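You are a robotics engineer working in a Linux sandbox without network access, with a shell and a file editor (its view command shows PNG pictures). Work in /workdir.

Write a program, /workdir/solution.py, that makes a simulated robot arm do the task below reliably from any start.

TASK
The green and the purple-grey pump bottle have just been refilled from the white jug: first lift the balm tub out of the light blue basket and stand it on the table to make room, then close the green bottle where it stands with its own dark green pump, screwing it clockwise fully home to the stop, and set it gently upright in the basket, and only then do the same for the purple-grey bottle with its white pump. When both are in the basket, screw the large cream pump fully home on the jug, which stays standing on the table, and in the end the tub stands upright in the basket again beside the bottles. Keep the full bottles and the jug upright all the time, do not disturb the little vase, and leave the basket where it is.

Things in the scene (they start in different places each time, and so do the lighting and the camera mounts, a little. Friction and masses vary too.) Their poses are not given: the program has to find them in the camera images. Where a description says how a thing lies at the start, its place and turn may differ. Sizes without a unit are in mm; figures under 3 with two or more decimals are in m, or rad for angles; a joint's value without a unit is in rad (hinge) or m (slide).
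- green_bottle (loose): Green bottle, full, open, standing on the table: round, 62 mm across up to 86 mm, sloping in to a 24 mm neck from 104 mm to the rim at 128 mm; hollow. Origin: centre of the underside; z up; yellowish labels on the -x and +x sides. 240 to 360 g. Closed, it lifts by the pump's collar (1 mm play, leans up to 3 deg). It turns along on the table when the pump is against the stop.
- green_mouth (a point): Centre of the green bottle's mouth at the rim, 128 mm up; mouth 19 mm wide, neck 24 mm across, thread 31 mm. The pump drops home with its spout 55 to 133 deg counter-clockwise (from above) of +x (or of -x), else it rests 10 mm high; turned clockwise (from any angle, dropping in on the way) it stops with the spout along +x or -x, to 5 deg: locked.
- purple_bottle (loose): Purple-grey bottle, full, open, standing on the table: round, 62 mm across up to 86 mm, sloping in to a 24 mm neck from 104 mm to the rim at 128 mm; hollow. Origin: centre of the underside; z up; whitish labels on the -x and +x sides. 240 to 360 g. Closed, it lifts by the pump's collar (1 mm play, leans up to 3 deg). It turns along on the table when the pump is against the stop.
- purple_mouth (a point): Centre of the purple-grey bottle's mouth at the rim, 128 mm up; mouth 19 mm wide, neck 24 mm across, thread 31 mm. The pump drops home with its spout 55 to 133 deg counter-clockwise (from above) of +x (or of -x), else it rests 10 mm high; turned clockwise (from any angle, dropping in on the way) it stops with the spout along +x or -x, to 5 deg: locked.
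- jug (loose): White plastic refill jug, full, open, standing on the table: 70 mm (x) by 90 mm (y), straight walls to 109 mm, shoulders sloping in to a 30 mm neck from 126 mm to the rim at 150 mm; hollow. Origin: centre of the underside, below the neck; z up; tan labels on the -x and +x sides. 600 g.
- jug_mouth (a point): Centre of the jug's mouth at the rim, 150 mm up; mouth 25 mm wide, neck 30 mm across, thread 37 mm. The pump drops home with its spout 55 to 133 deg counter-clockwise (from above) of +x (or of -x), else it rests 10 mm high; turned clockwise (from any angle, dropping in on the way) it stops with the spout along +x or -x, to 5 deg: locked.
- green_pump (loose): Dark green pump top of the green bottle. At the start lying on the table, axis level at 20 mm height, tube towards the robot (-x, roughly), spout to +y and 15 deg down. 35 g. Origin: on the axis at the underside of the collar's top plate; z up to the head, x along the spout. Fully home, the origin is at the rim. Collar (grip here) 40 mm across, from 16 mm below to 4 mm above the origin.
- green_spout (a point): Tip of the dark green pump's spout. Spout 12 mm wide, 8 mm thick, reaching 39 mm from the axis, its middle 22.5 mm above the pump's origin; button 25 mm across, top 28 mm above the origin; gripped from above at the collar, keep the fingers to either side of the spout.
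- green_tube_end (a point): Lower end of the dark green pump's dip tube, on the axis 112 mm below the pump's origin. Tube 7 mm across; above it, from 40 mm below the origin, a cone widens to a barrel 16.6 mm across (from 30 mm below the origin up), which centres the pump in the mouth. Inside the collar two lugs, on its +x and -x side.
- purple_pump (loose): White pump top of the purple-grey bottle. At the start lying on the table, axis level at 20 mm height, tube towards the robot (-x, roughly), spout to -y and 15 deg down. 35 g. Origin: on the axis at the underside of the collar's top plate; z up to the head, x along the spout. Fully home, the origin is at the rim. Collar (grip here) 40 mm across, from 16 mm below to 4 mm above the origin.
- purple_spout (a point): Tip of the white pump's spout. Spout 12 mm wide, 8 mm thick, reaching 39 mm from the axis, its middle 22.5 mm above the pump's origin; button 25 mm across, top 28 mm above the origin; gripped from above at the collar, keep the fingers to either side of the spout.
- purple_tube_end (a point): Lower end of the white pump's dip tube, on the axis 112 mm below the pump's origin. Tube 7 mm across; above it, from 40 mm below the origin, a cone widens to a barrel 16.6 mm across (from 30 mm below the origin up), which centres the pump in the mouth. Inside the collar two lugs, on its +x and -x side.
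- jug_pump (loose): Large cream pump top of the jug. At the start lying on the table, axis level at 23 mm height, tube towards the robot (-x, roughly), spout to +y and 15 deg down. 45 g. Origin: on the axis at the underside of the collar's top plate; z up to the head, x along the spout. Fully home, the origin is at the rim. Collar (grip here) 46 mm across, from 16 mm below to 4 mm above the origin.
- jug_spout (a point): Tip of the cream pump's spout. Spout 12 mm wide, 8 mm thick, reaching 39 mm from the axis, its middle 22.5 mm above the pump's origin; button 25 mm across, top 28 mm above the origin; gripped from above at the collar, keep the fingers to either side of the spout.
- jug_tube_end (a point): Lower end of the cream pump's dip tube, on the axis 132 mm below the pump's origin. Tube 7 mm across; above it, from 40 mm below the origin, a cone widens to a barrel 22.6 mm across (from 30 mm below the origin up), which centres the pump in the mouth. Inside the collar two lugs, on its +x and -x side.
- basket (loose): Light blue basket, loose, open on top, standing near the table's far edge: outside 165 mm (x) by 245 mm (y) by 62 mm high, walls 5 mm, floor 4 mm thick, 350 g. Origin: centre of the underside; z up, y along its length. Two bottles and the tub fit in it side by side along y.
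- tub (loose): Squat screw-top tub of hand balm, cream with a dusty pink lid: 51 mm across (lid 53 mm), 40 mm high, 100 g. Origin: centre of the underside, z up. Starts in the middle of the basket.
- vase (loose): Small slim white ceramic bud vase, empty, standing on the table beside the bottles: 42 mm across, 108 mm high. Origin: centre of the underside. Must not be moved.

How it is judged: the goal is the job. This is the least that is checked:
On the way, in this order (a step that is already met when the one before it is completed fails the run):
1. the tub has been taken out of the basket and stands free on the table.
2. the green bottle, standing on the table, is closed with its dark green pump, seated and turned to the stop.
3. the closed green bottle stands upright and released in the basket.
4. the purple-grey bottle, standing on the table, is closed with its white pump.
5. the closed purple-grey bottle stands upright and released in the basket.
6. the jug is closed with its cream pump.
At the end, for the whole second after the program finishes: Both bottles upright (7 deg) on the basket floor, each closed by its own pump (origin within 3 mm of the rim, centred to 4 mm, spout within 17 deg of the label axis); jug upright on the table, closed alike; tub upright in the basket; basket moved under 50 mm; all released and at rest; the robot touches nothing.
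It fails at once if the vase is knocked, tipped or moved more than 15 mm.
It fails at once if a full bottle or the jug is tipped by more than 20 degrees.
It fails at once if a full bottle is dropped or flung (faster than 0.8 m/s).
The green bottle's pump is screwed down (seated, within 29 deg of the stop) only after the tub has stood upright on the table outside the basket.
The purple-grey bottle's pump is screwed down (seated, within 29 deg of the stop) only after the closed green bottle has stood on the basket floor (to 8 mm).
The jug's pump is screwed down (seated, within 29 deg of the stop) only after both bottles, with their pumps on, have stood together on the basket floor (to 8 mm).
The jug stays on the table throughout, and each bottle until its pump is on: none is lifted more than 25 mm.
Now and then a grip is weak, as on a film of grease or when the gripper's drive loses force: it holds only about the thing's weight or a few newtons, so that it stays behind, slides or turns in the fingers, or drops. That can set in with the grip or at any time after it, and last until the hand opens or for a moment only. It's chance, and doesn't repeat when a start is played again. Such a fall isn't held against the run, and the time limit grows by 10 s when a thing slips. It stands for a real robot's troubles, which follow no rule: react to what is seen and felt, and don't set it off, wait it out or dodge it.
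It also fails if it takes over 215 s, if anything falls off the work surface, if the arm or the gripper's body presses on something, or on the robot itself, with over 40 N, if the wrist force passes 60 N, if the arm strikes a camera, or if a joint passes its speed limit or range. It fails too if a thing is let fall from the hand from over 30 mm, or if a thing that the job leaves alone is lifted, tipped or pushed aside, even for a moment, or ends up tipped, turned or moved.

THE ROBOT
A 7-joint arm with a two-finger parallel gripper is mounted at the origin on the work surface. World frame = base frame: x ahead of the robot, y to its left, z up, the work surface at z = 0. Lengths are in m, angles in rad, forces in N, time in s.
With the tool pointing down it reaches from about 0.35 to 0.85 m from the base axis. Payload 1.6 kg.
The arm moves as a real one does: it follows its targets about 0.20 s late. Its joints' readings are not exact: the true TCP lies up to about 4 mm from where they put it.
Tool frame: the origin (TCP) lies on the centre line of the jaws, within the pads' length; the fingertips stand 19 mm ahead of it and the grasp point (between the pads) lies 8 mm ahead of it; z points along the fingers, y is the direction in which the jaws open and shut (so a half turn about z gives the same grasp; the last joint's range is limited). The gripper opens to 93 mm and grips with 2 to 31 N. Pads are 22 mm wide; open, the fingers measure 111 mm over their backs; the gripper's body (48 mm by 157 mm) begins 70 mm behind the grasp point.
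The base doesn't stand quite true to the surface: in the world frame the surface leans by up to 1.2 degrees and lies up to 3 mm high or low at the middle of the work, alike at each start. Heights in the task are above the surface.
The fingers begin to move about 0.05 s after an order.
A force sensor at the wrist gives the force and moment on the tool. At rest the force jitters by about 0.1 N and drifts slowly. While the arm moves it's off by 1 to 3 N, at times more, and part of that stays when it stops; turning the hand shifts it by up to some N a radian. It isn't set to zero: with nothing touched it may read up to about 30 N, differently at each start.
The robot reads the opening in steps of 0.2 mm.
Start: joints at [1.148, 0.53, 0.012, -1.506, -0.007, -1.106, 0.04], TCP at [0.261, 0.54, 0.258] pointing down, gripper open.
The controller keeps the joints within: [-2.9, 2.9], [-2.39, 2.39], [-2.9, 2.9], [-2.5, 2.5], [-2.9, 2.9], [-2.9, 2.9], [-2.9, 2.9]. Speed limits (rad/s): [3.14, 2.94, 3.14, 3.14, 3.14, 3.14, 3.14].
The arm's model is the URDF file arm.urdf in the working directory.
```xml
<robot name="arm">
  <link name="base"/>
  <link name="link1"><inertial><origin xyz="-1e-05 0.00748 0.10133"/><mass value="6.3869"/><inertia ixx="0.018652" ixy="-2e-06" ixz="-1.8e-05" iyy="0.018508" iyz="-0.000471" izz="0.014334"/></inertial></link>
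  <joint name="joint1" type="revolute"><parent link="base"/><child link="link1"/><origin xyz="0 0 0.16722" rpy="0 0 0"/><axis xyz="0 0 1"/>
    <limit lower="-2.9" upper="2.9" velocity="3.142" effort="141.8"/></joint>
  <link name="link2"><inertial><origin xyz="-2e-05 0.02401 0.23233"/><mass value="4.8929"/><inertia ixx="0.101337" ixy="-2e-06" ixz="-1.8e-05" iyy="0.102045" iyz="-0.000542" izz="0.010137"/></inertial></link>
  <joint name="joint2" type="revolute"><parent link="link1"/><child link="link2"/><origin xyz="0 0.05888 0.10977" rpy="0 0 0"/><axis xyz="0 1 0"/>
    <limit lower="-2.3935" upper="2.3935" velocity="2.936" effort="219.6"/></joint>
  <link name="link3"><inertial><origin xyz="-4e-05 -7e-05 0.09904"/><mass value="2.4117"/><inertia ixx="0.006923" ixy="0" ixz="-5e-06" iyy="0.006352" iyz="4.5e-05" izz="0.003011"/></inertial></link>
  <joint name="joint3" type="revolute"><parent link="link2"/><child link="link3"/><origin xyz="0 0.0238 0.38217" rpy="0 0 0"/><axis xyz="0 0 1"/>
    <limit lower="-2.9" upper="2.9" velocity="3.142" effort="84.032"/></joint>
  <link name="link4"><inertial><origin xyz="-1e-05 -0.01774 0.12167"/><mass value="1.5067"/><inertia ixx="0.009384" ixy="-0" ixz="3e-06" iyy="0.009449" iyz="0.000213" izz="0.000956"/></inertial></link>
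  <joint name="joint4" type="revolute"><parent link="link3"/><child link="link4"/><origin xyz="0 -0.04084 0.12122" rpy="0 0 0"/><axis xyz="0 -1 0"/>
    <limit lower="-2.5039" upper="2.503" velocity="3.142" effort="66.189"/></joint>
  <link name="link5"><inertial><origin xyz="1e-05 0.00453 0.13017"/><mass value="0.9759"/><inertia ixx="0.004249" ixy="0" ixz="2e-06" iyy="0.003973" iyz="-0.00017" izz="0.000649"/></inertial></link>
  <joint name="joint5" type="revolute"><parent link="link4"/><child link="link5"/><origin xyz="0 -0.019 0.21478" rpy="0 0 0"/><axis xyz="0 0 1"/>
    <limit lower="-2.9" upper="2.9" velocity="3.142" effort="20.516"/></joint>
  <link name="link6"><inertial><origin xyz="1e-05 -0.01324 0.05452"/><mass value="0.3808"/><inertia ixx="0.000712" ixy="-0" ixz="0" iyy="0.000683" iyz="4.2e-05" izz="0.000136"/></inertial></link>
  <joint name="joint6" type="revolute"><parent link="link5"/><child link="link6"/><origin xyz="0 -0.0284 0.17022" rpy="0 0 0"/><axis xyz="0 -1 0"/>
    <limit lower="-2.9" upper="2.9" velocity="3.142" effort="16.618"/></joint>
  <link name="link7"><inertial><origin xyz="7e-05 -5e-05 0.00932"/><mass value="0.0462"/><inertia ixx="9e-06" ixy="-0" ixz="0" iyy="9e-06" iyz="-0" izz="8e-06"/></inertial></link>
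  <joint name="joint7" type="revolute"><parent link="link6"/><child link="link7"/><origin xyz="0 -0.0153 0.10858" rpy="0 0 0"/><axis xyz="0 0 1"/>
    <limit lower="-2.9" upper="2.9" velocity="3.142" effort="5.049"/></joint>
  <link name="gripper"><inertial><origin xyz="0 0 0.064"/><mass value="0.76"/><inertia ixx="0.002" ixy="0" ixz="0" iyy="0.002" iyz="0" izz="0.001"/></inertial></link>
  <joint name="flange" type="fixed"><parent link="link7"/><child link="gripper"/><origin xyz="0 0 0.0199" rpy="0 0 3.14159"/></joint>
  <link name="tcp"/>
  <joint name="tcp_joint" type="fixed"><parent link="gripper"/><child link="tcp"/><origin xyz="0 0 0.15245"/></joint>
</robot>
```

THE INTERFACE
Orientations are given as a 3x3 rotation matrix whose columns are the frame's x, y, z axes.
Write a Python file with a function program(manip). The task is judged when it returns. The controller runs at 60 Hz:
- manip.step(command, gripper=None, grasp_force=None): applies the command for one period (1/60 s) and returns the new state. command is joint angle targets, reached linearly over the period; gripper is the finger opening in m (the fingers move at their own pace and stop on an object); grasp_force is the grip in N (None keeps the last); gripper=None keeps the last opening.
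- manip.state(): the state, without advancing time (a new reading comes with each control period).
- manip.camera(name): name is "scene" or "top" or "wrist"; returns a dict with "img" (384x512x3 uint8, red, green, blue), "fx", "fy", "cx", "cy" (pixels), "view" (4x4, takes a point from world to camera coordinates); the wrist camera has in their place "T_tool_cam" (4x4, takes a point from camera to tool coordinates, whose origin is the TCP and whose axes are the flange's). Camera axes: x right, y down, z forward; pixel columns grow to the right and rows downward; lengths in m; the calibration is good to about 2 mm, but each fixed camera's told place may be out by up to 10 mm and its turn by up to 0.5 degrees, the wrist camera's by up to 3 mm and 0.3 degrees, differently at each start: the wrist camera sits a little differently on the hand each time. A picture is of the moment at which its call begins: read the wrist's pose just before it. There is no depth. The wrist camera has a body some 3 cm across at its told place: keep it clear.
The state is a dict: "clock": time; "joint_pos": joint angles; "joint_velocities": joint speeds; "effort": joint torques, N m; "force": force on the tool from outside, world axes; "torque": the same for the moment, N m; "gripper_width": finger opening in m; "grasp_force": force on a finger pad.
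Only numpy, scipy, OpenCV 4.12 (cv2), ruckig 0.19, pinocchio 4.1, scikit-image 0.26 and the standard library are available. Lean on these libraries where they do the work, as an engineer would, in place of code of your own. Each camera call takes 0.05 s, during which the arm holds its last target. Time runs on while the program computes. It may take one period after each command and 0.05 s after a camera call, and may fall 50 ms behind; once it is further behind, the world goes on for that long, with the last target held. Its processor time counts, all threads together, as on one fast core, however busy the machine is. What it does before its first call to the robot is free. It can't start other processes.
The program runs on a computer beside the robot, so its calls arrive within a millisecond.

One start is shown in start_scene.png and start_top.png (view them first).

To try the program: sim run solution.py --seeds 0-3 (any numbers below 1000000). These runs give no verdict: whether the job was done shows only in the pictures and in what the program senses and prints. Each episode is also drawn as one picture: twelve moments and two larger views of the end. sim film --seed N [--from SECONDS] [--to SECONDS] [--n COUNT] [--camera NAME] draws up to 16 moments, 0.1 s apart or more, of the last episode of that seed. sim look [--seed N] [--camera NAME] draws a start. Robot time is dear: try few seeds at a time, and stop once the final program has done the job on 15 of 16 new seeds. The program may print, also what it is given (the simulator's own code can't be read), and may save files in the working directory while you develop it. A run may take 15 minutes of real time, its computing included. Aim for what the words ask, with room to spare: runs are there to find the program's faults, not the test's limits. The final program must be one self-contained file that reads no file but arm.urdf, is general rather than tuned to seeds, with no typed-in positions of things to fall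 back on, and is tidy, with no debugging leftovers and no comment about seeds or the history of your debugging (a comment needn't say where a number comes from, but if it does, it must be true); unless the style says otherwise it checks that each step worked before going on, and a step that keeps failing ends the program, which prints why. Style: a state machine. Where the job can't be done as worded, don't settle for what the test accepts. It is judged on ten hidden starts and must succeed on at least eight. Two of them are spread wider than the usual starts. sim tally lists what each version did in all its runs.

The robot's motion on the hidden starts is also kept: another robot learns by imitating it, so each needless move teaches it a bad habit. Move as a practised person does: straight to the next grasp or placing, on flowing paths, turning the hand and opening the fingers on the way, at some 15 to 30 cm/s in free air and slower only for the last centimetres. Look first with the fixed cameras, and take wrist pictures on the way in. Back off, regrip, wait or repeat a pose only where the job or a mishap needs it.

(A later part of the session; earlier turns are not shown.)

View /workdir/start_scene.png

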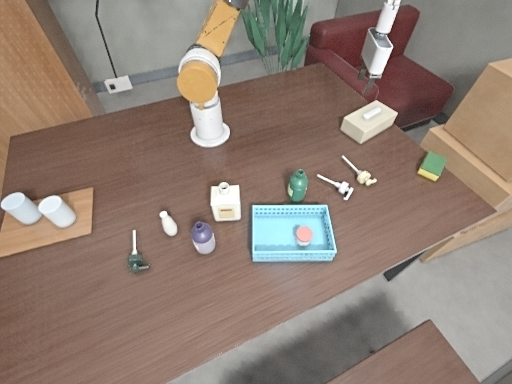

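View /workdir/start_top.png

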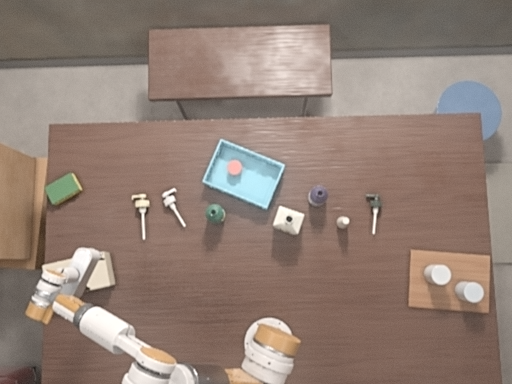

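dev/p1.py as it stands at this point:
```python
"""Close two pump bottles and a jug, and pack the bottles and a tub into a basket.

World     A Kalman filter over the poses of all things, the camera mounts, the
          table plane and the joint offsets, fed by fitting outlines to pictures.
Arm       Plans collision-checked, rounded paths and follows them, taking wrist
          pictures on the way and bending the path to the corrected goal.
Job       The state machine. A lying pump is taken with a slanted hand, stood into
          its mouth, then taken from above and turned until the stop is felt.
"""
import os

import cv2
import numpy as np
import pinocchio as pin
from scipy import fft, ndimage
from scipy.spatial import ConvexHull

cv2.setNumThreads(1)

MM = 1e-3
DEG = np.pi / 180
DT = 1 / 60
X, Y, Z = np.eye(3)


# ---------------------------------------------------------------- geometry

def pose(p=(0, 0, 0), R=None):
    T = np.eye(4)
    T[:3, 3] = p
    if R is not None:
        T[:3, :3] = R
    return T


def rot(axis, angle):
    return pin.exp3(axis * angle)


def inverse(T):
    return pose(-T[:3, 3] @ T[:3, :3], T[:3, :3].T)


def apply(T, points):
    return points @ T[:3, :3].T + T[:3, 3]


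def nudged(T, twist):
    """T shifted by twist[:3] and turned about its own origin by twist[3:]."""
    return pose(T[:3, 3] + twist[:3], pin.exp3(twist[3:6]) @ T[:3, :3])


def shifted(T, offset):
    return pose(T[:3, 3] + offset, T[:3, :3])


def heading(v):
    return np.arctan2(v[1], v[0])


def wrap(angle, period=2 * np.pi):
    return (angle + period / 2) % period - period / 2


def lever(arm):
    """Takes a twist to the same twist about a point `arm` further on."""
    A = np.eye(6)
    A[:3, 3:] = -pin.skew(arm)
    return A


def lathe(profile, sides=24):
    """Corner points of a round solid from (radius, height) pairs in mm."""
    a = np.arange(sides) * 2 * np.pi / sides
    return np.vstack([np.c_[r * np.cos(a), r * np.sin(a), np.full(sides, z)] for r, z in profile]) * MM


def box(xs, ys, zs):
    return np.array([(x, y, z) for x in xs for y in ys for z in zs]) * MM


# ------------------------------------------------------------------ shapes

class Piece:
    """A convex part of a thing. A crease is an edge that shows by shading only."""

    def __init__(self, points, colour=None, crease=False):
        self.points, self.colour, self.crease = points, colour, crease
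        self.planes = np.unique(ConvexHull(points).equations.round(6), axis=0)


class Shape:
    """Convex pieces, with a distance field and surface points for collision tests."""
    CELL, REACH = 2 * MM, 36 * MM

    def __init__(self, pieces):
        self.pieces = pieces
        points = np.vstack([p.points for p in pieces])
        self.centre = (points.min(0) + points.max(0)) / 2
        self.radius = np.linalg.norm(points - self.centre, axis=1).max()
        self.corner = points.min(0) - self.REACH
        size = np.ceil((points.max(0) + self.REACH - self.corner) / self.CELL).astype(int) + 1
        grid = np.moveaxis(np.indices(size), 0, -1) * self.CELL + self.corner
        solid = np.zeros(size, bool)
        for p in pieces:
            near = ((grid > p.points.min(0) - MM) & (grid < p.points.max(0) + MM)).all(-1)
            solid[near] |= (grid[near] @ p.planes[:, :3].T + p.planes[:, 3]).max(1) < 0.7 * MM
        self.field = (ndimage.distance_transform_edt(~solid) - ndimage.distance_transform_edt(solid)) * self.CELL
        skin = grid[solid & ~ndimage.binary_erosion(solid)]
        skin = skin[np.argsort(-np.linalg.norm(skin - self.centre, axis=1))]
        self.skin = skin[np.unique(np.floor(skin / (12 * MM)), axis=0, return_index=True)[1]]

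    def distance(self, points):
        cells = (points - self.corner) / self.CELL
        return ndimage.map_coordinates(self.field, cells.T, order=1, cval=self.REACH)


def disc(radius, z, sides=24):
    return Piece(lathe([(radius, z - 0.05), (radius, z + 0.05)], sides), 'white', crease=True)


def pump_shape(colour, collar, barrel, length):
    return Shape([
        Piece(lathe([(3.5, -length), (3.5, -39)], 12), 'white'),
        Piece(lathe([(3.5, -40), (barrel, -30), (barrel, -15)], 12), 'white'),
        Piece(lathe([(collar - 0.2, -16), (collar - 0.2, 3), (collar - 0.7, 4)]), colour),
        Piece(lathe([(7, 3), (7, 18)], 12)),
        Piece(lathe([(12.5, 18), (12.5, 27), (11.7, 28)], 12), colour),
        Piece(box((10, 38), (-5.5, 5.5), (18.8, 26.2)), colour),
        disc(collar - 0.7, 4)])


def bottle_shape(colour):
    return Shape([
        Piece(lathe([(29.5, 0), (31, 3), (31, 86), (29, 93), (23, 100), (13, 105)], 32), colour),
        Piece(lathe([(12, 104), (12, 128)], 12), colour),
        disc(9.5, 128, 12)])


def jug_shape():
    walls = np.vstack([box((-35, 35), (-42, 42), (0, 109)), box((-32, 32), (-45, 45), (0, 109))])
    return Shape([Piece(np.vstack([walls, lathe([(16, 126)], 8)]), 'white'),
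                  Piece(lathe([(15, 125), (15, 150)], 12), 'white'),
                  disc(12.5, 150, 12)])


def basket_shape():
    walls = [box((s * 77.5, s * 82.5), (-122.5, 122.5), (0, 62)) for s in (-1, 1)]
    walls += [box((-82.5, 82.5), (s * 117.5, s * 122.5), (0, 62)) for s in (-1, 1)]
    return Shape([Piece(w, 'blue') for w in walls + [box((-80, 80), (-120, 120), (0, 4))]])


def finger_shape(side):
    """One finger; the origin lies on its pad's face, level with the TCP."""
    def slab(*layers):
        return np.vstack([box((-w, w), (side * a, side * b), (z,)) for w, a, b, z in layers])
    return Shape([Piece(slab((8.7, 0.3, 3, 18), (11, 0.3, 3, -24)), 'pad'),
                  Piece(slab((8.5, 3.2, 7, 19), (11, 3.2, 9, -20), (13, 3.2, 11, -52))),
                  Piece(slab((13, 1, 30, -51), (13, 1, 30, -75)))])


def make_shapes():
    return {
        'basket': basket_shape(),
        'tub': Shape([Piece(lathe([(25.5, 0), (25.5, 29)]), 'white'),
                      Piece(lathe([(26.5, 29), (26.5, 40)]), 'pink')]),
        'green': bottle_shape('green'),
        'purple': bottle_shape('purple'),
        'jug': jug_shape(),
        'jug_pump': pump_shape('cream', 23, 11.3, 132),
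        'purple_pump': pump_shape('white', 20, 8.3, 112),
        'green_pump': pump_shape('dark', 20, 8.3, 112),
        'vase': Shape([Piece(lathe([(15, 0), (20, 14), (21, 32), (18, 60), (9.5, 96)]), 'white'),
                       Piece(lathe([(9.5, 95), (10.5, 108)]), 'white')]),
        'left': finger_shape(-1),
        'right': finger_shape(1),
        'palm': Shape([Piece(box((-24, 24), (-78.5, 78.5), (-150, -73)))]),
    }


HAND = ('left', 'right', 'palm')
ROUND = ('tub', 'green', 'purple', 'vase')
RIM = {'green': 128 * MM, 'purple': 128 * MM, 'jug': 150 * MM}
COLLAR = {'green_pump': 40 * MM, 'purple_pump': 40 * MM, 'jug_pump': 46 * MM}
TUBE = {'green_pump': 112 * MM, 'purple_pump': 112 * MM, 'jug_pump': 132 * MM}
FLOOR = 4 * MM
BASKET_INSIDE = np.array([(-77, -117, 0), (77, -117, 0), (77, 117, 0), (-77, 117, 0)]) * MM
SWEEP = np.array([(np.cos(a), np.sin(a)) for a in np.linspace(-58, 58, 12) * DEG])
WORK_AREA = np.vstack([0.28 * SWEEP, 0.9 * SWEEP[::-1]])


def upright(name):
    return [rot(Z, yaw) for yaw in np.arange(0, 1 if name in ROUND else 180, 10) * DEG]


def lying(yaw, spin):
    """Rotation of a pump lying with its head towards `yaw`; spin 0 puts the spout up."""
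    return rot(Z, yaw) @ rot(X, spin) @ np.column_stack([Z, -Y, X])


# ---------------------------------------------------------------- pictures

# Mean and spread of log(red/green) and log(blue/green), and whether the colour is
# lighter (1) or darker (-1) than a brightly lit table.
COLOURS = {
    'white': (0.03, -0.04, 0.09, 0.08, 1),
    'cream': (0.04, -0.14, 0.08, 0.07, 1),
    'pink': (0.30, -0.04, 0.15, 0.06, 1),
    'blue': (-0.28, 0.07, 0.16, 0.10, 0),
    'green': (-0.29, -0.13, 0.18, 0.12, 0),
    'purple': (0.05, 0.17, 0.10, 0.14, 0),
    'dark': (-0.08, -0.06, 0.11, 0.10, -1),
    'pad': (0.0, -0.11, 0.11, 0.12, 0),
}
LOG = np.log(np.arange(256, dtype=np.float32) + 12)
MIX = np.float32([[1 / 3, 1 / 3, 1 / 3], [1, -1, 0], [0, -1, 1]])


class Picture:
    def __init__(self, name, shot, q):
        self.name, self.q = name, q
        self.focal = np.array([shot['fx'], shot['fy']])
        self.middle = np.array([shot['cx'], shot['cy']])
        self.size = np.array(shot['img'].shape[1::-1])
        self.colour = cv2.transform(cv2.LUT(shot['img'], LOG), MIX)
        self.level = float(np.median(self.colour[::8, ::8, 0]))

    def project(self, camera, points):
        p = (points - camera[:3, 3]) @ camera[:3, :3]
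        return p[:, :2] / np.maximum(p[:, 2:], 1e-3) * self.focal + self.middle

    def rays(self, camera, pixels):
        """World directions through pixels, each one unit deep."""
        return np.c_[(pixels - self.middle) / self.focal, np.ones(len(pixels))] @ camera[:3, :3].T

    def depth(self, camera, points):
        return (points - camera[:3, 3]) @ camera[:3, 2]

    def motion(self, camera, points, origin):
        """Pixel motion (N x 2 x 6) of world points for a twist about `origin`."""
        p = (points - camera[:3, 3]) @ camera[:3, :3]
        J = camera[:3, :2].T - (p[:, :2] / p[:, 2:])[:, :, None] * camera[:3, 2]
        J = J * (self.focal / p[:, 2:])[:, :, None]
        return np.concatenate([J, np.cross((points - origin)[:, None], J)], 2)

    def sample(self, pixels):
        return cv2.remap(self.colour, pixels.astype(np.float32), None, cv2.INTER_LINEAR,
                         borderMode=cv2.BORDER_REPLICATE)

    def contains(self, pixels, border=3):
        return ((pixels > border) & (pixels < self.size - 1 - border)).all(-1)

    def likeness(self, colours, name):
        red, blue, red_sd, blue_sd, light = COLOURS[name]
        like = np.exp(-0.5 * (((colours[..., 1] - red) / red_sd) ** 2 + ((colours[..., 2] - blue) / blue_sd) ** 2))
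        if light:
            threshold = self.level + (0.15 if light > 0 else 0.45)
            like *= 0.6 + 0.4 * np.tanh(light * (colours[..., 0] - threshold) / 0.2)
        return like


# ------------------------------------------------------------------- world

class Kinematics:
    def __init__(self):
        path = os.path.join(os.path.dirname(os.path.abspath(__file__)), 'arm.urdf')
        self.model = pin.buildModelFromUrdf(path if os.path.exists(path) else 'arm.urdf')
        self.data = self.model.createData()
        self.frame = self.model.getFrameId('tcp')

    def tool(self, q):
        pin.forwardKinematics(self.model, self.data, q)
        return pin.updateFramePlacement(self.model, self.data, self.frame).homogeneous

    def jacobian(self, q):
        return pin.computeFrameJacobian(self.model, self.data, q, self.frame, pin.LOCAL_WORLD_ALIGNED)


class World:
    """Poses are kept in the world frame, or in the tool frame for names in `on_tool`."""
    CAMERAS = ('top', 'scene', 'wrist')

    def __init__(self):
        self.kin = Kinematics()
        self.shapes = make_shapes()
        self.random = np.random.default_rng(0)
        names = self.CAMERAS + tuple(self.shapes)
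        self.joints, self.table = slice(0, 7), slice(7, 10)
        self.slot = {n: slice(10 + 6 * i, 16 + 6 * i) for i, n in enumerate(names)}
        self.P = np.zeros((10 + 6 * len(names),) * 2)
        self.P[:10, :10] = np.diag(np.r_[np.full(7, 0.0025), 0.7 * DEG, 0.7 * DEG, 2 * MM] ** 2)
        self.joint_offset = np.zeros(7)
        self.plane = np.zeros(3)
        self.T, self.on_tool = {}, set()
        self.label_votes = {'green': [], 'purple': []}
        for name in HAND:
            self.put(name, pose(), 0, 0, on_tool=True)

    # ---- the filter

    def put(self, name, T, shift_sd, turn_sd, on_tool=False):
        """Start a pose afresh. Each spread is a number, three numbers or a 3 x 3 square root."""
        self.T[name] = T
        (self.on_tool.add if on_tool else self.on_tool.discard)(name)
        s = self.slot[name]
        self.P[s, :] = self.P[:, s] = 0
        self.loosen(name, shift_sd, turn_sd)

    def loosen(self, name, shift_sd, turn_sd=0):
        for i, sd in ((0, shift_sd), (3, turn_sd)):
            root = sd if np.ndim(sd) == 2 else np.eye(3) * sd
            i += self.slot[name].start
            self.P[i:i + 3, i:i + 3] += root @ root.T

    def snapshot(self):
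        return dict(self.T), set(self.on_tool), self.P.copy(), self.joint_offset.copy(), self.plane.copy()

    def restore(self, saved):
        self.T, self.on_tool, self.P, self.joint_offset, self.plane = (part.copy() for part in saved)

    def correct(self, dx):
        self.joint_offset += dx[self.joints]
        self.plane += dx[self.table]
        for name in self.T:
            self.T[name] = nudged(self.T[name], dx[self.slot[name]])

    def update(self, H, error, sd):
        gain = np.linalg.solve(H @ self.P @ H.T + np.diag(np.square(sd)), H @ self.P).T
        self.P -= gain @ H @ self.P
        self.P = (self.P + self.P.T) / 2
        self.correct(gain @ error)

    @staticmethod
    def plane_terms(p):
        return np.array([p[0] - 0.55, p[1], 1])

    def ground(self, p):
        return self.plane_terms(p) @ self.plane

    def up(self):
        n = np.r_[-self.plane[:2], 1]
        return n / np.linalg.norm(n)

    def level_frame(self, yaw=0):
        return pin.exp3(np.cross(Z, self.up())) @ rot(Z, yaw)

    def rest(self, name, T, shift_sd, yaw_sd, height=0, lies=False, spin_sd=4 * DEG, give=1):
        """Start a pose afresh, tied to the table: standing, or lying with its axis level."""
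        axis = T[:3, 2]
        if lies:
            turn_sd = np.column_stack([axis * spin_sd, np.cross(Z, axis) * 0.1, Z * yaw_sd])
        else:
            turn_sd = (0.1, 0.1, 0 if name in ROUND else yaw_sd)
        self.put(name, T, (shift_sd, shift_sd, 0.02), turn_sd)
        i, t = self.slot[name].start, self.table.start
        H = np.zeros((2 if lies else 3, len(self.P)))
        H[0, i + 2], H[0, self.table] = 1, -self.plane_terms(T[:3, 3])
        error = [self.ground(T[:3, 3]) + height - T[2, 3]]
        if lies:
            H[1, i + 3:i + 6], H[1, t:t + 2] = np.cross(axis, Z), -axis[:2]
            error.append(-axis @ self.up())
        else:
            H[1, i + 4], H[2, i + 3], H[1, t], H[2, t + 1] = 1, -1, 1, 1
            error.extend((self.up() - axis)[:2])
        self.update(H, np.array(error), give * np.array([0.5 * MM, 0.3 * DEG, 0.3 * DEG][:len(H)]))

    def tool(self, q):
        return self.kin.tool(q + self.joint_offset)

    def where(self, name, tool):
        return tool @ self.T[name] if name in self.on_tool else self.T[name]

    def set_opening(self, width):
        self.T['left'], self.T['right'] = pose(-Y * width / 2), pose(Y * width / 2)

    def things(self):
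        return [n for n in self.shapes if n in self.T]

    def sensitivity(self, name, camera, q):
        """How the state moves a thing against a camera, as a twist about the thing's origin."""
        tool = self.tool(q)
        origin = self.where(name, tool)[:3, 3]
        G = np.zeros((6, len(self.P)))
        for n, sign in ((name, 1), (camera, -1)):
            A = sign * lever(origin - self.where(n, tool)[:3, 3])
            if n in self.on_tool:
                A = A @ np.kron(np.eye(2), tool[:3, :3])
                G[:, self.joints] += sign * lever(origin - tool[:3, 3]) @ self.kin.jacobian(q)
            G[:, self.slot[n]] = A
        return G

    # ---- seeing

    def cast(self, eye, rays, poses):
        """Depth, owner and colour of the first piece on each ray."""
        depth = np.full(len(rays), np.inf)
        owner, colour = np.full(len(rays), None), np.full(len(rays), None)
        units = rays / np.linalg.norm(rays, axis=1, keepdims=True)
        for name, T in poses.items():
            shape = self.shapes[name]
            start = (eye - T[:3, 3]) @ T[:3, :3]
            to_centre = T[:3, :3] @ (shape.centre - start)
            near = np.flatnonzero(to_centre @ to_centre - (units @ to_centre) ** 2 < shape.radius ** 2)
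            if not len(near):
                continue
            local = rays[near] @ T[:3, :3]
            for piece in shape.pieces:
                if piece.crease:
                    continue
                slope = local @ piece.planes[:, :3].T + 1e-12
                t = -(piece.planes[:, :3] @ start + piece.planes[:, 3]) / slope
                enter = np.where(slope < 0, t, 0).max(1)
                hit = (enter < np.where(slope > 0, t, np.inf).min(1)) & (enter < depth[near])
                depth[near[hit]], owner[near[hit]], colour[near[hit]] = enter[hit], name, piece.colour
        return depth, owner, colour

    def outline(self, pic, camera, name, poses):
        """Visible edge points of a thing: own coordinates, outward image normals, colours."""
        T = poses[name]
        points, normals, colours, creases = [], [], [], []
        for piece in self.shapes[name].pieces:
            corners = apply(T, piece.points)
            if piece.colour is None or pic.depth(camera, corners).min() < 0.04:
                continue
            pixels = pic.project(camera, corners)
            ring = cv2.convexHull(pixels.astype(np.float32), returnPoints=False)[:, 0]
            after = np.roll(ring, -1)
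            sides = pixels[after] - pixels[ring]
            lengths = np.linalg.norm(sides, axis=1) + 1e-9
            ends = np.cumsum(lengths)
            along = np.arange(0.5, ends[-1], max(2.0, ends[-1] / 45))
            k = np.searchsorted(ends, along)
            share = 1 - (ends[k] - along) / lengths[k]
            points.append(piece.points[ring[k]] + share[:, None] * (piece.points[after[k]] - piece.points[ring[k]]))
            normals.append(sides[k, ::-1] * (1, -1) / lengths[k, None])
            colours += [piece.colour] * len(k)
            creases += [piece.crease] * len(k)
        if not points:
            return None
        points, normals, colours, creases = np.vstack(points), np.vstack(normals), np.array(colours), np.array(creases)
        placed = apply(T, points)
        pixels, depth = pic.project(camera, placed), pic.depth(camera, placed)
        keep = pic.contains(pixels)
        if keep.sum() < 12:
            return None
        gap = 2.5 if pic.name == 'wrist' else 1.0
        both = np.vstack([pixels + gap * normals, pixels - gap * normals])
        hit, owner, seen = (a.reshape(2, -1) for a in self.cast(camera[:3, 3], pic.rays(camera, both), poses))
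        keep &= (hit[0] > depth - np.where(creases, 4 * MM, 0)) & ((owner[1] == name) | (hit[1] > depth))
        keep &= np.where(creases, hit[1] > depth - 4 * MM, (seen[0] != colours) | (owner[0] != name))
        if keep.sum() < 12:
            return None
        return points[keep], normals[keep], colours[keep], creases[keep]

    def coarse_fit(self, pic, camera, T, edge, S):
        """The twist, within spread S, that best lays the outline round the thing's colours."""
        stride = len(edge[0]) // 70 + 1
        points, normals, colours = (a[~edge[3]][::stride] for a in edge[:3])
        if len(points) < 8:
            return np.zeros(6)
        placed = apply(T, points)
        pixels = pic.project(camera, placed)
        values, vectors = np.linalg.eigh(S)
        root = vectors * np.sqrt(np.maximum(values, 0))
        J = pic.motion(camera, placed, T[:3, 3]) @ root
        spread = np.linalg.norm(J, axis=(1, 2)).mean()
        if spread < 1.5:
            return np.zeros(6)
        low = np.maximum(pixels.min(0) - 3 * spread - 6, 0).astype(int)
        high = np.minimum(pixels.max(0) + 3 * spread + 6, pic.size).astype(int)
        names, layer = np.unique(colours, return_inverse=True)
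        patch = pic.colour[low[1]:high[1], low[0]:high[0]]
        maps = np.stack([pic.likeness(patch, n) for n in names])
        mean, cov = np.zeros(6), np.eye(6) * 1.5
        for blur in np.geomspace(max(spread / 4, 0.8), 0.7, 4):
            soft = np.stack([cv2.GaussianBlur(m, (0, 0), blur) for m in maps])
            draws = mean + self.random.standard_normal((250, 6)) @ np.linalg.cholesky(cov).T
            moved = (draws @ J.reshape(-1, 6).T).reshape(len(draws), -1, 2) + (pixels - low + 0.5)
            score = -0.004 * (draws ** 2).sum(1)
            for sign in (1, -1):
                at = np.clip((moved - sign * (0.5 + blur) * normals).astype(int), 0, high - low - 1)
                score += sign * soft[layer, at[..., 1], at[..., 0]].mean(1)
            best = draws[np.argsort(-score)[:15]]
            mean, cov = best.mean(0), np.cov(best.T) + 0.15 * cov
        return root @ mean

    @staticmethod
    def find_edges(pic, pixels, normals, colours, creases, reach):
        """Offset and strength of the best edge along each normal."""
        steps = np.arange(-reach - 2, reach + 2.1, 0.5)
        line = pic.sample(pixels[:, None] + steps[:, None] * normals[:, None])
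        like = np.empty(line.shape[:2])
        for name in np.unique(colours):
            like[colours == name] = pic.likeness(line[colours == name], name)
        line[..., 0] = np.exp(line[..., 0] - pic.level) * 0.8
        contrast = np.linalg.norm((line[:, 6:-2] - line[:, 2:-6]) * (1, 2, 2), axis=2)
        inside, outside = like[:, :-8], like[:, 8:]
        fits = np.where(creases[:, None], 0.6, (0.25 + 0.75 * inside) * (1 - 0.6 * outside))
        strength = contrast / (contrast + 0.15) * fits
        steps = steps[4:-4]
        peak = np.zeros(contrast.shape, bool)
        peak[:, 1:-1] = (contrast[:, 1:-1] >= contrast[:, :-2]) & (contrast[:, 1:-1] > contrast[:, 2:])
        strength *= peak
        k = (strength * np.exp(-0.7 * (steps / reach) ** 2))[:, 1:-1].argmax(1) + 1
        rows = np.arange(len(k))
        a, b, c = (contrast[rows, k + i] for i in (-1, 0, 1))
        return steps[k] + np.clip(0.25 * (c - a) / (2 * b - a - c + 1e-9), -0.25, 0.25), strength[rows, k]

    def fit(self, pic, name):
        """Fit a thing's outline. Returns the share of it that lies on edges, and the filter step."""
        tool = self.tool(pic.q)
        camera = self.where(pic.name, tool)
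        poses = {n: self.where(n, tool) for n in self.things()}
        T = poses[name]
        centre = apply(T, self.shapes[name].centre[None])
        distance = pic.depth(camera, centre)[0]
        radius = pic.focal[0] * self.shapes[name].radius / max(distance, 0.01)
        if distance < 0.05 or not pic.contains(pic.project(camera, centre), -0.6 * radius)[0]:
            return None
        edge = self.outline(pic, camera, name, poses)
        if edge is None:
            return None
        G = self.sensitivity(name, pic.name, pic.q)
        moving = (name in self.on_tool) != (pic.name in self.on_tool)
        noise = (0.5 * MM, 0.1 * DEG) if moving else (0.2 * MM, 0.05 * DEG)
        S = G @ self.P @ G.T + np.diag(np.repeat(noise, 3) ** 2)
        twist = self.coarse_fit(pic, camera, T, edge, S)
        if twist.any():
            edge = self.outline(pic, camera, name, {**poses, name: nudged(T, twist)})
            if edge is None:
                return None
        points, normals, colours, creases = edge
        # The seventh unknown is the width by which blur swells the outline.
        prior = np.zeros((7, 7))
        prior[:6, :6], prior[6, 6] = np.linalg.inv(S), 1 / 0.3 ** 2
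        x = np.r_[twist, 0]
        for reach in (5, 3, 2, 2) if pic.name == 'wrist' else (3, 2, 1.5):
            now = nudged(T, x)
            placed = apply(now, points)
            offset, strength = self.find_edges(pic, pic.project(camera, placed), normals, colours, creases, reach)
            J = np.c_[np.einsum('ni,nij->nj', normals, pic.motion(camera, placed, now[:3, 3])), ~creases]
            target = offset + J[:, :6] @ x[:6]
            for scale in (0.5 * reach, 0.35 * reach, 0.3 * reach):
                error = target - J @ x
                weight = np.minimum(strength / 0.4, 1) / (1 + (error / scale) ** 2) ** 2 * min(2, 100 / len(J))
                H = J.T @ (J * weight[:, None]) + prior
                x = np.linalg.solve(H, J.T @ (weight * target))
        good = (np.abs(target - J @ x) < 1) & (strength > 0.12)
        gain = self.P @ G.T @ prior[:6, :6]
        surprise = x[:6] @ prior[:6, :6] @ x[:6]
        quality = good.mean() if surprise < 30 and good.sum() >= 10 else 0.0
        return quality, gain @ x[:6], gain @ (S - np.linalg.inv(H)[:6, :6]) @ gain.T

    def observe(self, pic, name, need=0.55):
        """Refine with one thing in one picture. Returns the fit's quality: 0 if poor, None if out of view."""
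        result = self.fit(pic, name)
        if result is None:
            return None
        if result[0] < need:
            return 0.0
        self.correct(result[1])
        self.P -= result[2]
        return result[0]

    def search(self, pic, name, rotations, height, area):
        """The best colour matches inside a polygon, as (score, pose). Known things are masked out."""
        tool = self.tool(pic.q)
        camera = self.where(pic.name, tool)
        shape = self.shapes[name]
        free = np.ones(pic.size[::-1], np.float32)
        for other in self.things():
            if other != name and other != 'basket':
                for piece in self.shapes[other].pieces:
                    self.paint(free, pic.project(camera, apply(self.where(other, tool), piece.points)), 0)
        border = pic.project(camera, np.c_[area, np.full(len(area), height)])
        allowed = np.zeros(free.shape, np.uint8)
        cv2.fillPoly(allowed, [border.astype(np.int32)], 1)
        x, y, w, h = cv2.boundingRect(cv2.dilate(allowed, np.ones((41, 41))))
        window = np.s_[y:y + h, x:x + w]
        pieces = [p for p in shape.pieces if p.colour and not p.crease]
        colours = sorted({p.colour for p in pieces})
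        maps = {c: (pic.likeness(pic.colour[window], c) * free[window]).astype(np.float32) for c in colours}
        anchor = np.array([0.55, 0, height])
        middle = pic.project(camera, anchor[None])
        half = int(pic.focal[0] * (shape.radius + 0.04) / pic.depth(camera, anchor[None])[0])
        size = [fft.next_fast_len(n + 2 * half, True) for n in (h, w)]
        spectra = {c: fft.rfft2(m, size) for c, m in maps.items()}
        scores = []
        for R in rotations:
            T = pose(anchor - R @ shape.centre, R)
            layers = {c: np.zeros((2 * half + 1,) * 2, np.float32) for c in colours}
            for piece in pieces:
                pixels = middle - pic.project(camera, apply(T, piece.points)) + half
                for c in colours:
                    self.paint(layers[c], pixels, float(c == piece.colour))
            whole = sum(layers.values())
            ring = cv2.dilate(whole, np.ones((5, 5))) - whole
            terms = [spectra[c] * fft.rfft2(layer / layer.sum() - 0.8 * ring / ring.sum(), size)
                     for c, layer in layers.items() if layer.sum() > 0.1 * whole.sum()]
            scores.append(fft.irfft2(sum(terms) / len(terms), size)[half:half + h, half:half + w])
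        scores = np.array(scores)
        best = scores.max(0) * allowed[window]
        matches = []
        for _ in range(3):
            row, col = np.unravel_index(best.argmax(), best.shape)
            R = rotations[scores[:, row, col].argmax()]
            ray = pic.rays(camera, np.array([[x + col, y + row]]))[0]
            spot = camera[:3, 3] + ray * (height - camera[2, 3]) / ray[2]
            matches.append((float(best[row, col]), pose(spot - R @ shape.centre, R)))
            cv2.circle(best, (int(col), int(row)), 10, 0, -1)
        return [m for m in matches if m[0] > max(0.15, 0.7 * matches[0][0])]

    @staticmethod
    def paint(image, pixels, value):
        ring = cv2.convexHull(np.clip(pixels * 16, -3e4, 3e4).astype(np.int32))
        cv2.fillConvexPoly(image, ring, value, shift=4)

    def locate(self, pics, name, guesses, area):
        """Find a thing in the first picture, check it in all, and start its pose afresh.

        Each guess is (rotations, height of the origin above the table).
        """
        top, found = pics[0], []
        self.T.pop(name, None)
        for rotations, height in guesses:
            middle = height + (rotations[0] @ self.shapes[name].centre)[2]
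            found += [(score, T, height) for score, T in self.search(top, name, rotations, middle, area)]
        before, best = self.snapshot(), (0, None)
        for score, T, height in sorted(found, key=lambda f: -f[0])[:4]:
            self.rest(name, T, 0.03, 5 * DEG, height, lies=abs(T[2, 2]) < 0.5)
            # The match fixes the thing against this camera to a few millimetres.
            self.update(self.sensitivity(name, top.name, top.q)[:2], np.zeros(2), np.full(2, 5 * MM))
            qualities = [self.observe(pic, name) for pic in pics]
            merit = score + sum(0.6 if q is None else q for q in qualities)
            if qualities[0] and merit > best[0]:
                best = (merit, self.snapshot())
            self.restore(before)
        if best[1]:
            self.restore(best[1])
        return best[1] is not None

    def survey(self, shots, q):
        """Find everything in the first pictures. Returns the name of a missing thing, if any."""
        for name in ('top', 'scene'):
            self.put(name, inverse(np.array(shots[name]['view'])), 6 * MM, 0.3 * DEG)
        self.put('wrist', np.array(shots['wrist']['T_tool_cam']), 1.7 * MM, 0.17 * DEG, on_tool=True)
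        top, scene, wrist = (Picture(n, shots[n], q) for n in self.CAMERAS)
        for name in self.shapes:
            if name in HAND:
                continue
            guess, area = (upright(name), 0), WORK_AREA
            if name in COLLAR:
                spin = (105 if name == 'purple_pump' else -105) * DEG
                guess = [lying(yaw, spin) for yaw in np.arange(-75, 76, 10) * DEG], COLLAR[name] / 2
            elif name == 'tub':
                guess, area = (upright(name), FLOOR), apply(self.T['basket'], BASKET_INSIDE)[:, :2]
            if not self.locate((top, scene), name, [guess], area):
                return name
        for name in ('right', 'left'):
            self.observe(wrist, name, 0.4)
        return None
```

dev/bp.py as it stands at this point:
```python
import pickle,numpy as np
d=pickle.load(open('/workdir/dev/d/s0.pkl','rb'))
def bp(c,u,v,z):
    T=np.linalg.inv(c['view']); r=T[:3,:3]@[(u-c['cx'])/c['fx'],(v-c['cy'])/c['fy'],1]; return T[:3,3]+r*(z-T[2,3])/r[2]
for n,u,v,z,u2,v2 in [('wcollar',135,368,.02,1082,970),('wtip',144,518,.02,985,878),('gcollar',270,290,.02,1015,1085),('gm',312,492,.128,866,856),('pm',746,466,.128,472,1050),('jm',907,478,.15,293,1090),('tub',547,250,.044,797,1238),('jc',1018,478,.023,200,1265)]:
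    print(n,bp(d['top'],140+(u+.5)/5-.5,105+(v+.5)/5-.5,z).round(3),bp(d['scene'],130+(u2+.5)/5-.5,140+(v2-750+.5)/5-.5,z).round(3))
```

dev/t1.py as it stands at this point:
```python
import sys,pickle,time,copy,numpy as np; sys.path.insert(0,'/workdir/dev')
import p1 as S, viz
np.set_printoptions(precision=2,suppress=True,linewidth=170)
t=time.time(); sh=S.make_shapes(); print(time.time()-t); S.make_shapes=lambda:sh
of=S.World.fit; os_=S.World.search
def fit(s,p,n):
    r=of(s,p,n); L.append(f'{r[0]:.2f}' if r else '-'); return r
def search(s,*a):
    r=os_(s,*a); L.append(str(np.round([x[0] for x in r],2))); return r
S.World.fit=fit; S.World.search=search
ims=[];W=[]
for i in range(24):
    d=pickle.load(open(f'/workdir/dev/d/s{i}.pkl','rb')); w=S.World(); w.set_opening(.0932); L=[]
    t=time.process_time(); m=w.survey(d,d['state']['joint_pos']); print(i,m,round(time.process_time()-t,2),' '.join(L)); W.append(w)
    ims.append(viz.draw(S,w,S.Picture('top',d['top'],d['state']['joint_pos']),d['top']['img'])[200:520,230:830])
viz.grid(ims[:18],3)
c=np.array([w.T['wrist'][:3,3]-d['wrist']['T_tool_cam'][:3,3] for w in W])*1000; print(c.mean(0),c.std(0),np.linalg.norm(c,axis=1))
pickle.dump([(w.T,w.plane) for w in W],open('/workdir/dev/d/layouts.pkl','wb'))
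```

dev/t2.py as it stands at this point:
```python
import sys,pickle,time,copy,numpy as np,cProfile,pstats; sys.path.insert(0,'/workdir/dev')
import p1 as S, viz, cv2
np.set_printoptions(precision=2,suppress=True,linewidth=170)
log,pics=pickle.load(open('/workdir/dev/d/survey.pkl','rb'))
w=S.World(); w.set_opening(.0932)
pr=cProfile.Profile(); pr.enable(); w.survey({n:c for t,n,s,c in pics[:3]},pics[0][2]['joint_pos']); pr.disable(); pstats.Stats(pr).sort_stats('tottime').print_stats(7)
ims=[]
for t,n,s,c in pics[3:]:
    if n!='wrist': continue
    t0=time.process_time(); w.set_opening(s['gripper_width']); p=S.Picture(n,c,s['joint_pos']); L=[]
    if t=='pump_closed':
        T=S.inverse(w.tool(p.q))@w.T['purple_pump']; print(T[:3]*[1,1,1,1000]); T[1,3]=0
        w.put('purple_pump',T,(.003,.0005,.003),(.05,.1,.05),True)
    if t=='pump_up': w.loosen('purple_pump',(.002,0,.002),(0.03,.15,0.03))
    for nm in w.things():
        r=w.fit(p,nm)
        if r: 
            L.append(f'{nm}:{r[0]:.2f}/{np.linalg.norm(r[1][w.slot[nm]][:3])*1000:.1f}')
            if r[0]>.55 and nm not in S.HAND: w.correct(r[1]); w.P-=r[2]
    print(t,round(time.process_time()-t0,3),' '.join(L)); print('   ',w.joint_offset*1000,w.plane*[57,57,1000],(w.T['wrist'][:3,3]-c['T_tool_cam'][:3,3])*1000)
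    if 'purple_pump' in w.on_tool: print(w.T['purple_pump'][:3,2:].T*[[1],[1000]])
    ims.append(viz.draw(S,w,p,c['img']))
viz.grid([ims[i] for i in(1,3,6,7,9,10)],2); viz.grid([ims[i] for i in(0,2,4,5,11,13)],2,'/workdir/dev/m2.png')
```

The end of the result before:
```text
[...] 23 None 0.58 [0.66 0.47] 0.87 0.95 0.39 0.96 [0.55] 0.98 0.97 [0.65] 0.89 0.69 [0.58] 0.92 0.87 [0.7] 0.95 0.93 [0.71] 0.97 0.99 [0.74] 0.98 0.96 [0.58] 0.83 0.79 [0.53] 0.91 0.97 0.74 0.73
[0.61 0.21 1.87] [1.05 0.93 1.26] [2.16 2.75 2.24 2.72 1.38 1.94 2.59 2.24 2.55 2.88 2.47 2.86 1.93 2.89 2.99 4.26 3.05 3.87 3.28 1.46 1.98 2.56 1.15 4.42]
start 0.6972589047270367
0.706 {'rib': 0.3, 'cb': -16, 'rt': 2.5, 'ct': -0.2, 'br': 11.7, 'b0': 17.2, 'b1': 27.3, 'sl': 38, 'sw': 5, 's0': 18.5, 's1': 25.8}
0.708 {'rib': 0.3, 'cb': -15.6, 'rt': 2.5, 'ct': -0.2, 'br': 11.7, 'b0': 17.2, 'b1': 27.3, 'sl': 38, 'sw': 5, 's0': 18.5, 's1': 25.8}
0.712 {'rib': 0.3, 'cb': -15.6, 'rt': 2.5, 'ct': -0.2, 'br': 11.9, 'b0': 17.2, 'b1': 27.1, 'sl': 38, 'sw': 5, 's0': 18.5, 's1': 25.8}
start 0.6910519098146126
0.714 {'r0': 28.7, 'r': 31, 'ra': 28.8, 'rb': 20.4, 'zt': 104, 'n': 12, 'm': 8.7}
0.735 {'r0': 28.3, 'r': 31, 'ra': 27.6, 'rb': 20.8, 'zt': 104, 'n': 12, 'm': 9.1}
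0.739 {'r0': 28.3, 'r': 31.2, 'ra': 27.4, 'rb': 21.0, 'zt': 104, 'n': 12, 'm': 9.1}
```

```bash
cd /workdir; python3 - <<'E'
s=open('dev/p1.py').read()
old=s[s.index("        Piece(lathe([(collar - 0.2, -16)"):s.index("def bottle_shape")]
new='''        Piece(lathe([(collar + 0.3, -15.7), (collar + 0.3, 2.5), (collar - 0.2, 4)]), colour),
        Piece(lathe([(7, 3), (7, 18)], 12)),
        Piece(lathe([(12.2, 17.5), (12.2, 26.6), (11.7, 27.2)], 12), colour),
        Piece(np.vstack([box((10, 38), (-5, 5), (19.1, 25.2)), box((10, 37.5), (-4.4, 4.4), (18.5, 25.8))]), colour),
        Piece(box((32.5, 37.5), (-2.5, 2.5), (14.5, 19))),
        disc(collar - 0.2, 4)])


'''
s=s.replace(old,new).replace("[(29.5, 0), (31, 3), (31, 86), (29, 93), (23, 100), (13, 105)]","[(28.5, 0), (31, 3), (31, 86), (27.6, 92), (21, 98), (13, 104)]").replace("disc(9.5, 128, 12)","disc(9.2, 128, 12)")
open('dev/p1.py','w').write(s)
E
cat > dev/t5.py <<'E'
import sys,pickle,numpy as np,cv2; sys.path.insert(0,'/workdir/dev')
import p1 as S, viz
sh=S.make_shapes(); S.make_shapes=lambda:sh
def strip(w,pic,img,n):
    cam=w.where(pic.name,w.tool(pic.q)); T=w.T[n]; a=np.radians(np.arange(-100,100,1.))+S.heading(cam[:3,3]-T[:3,3]); z=np.arange(90,0,-.5)*1e-3
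    P=np.stack(np.broadcast_arrays(.031*np.cos(a),.031*np.sin(a),z[:,None]),-1).reshape(-1,3)
    px=pic.project(cam,S.apply(T,P)).reshape(len(z),-1,2).astype(np.float32)
    o=cv2.remap(img[...,::-1].copy(),px,None,cv2.INTER_LINEAR); o[::20,:6]=255; o[:6,::20]=255; return o
ims={'green':[],'purple':[]}
for i in range(16):
    d=pickle.load(open(f'/workdir/dev/d/s{i}.pkl','rb')); w=S.World(); w.set_opening(.0932); q=d['state']['joint_pos']; w.survey(d,q)
    for n in ims: ims[n].append(strip(w,S.Picture('scene',d['scene'],q),d['scene']['img'],n))
log,pics=pickle.load(open('/workdir/dev/d/survey.pkl','rb'))
w=S.World(); w.set_opening(.0932); w.survey({n:c for t,n,s,c in pics[:3]},pics[0][2]['joint_pos']); ex=[]
for t,n,s,c in pics[3:11]:
    p=S.Picture(n,c,s['joint_pos']); w.set_opening(s['gripper_width'])
    for nm in w.things():
        if nm not in S.HAND and w.observe(p,nm) and nm in ims: ex.append(strip(w,p,c['img'],nm))
viz.grid(ims['green']+ims['purple']+ex,8)
E
OMP_NUM_THREADS=1 python3 dev/t5.py; grep -n "def \|^class" dev/p1.py | wc -l
```

View /workdir/dev/m.png

```text
67
```

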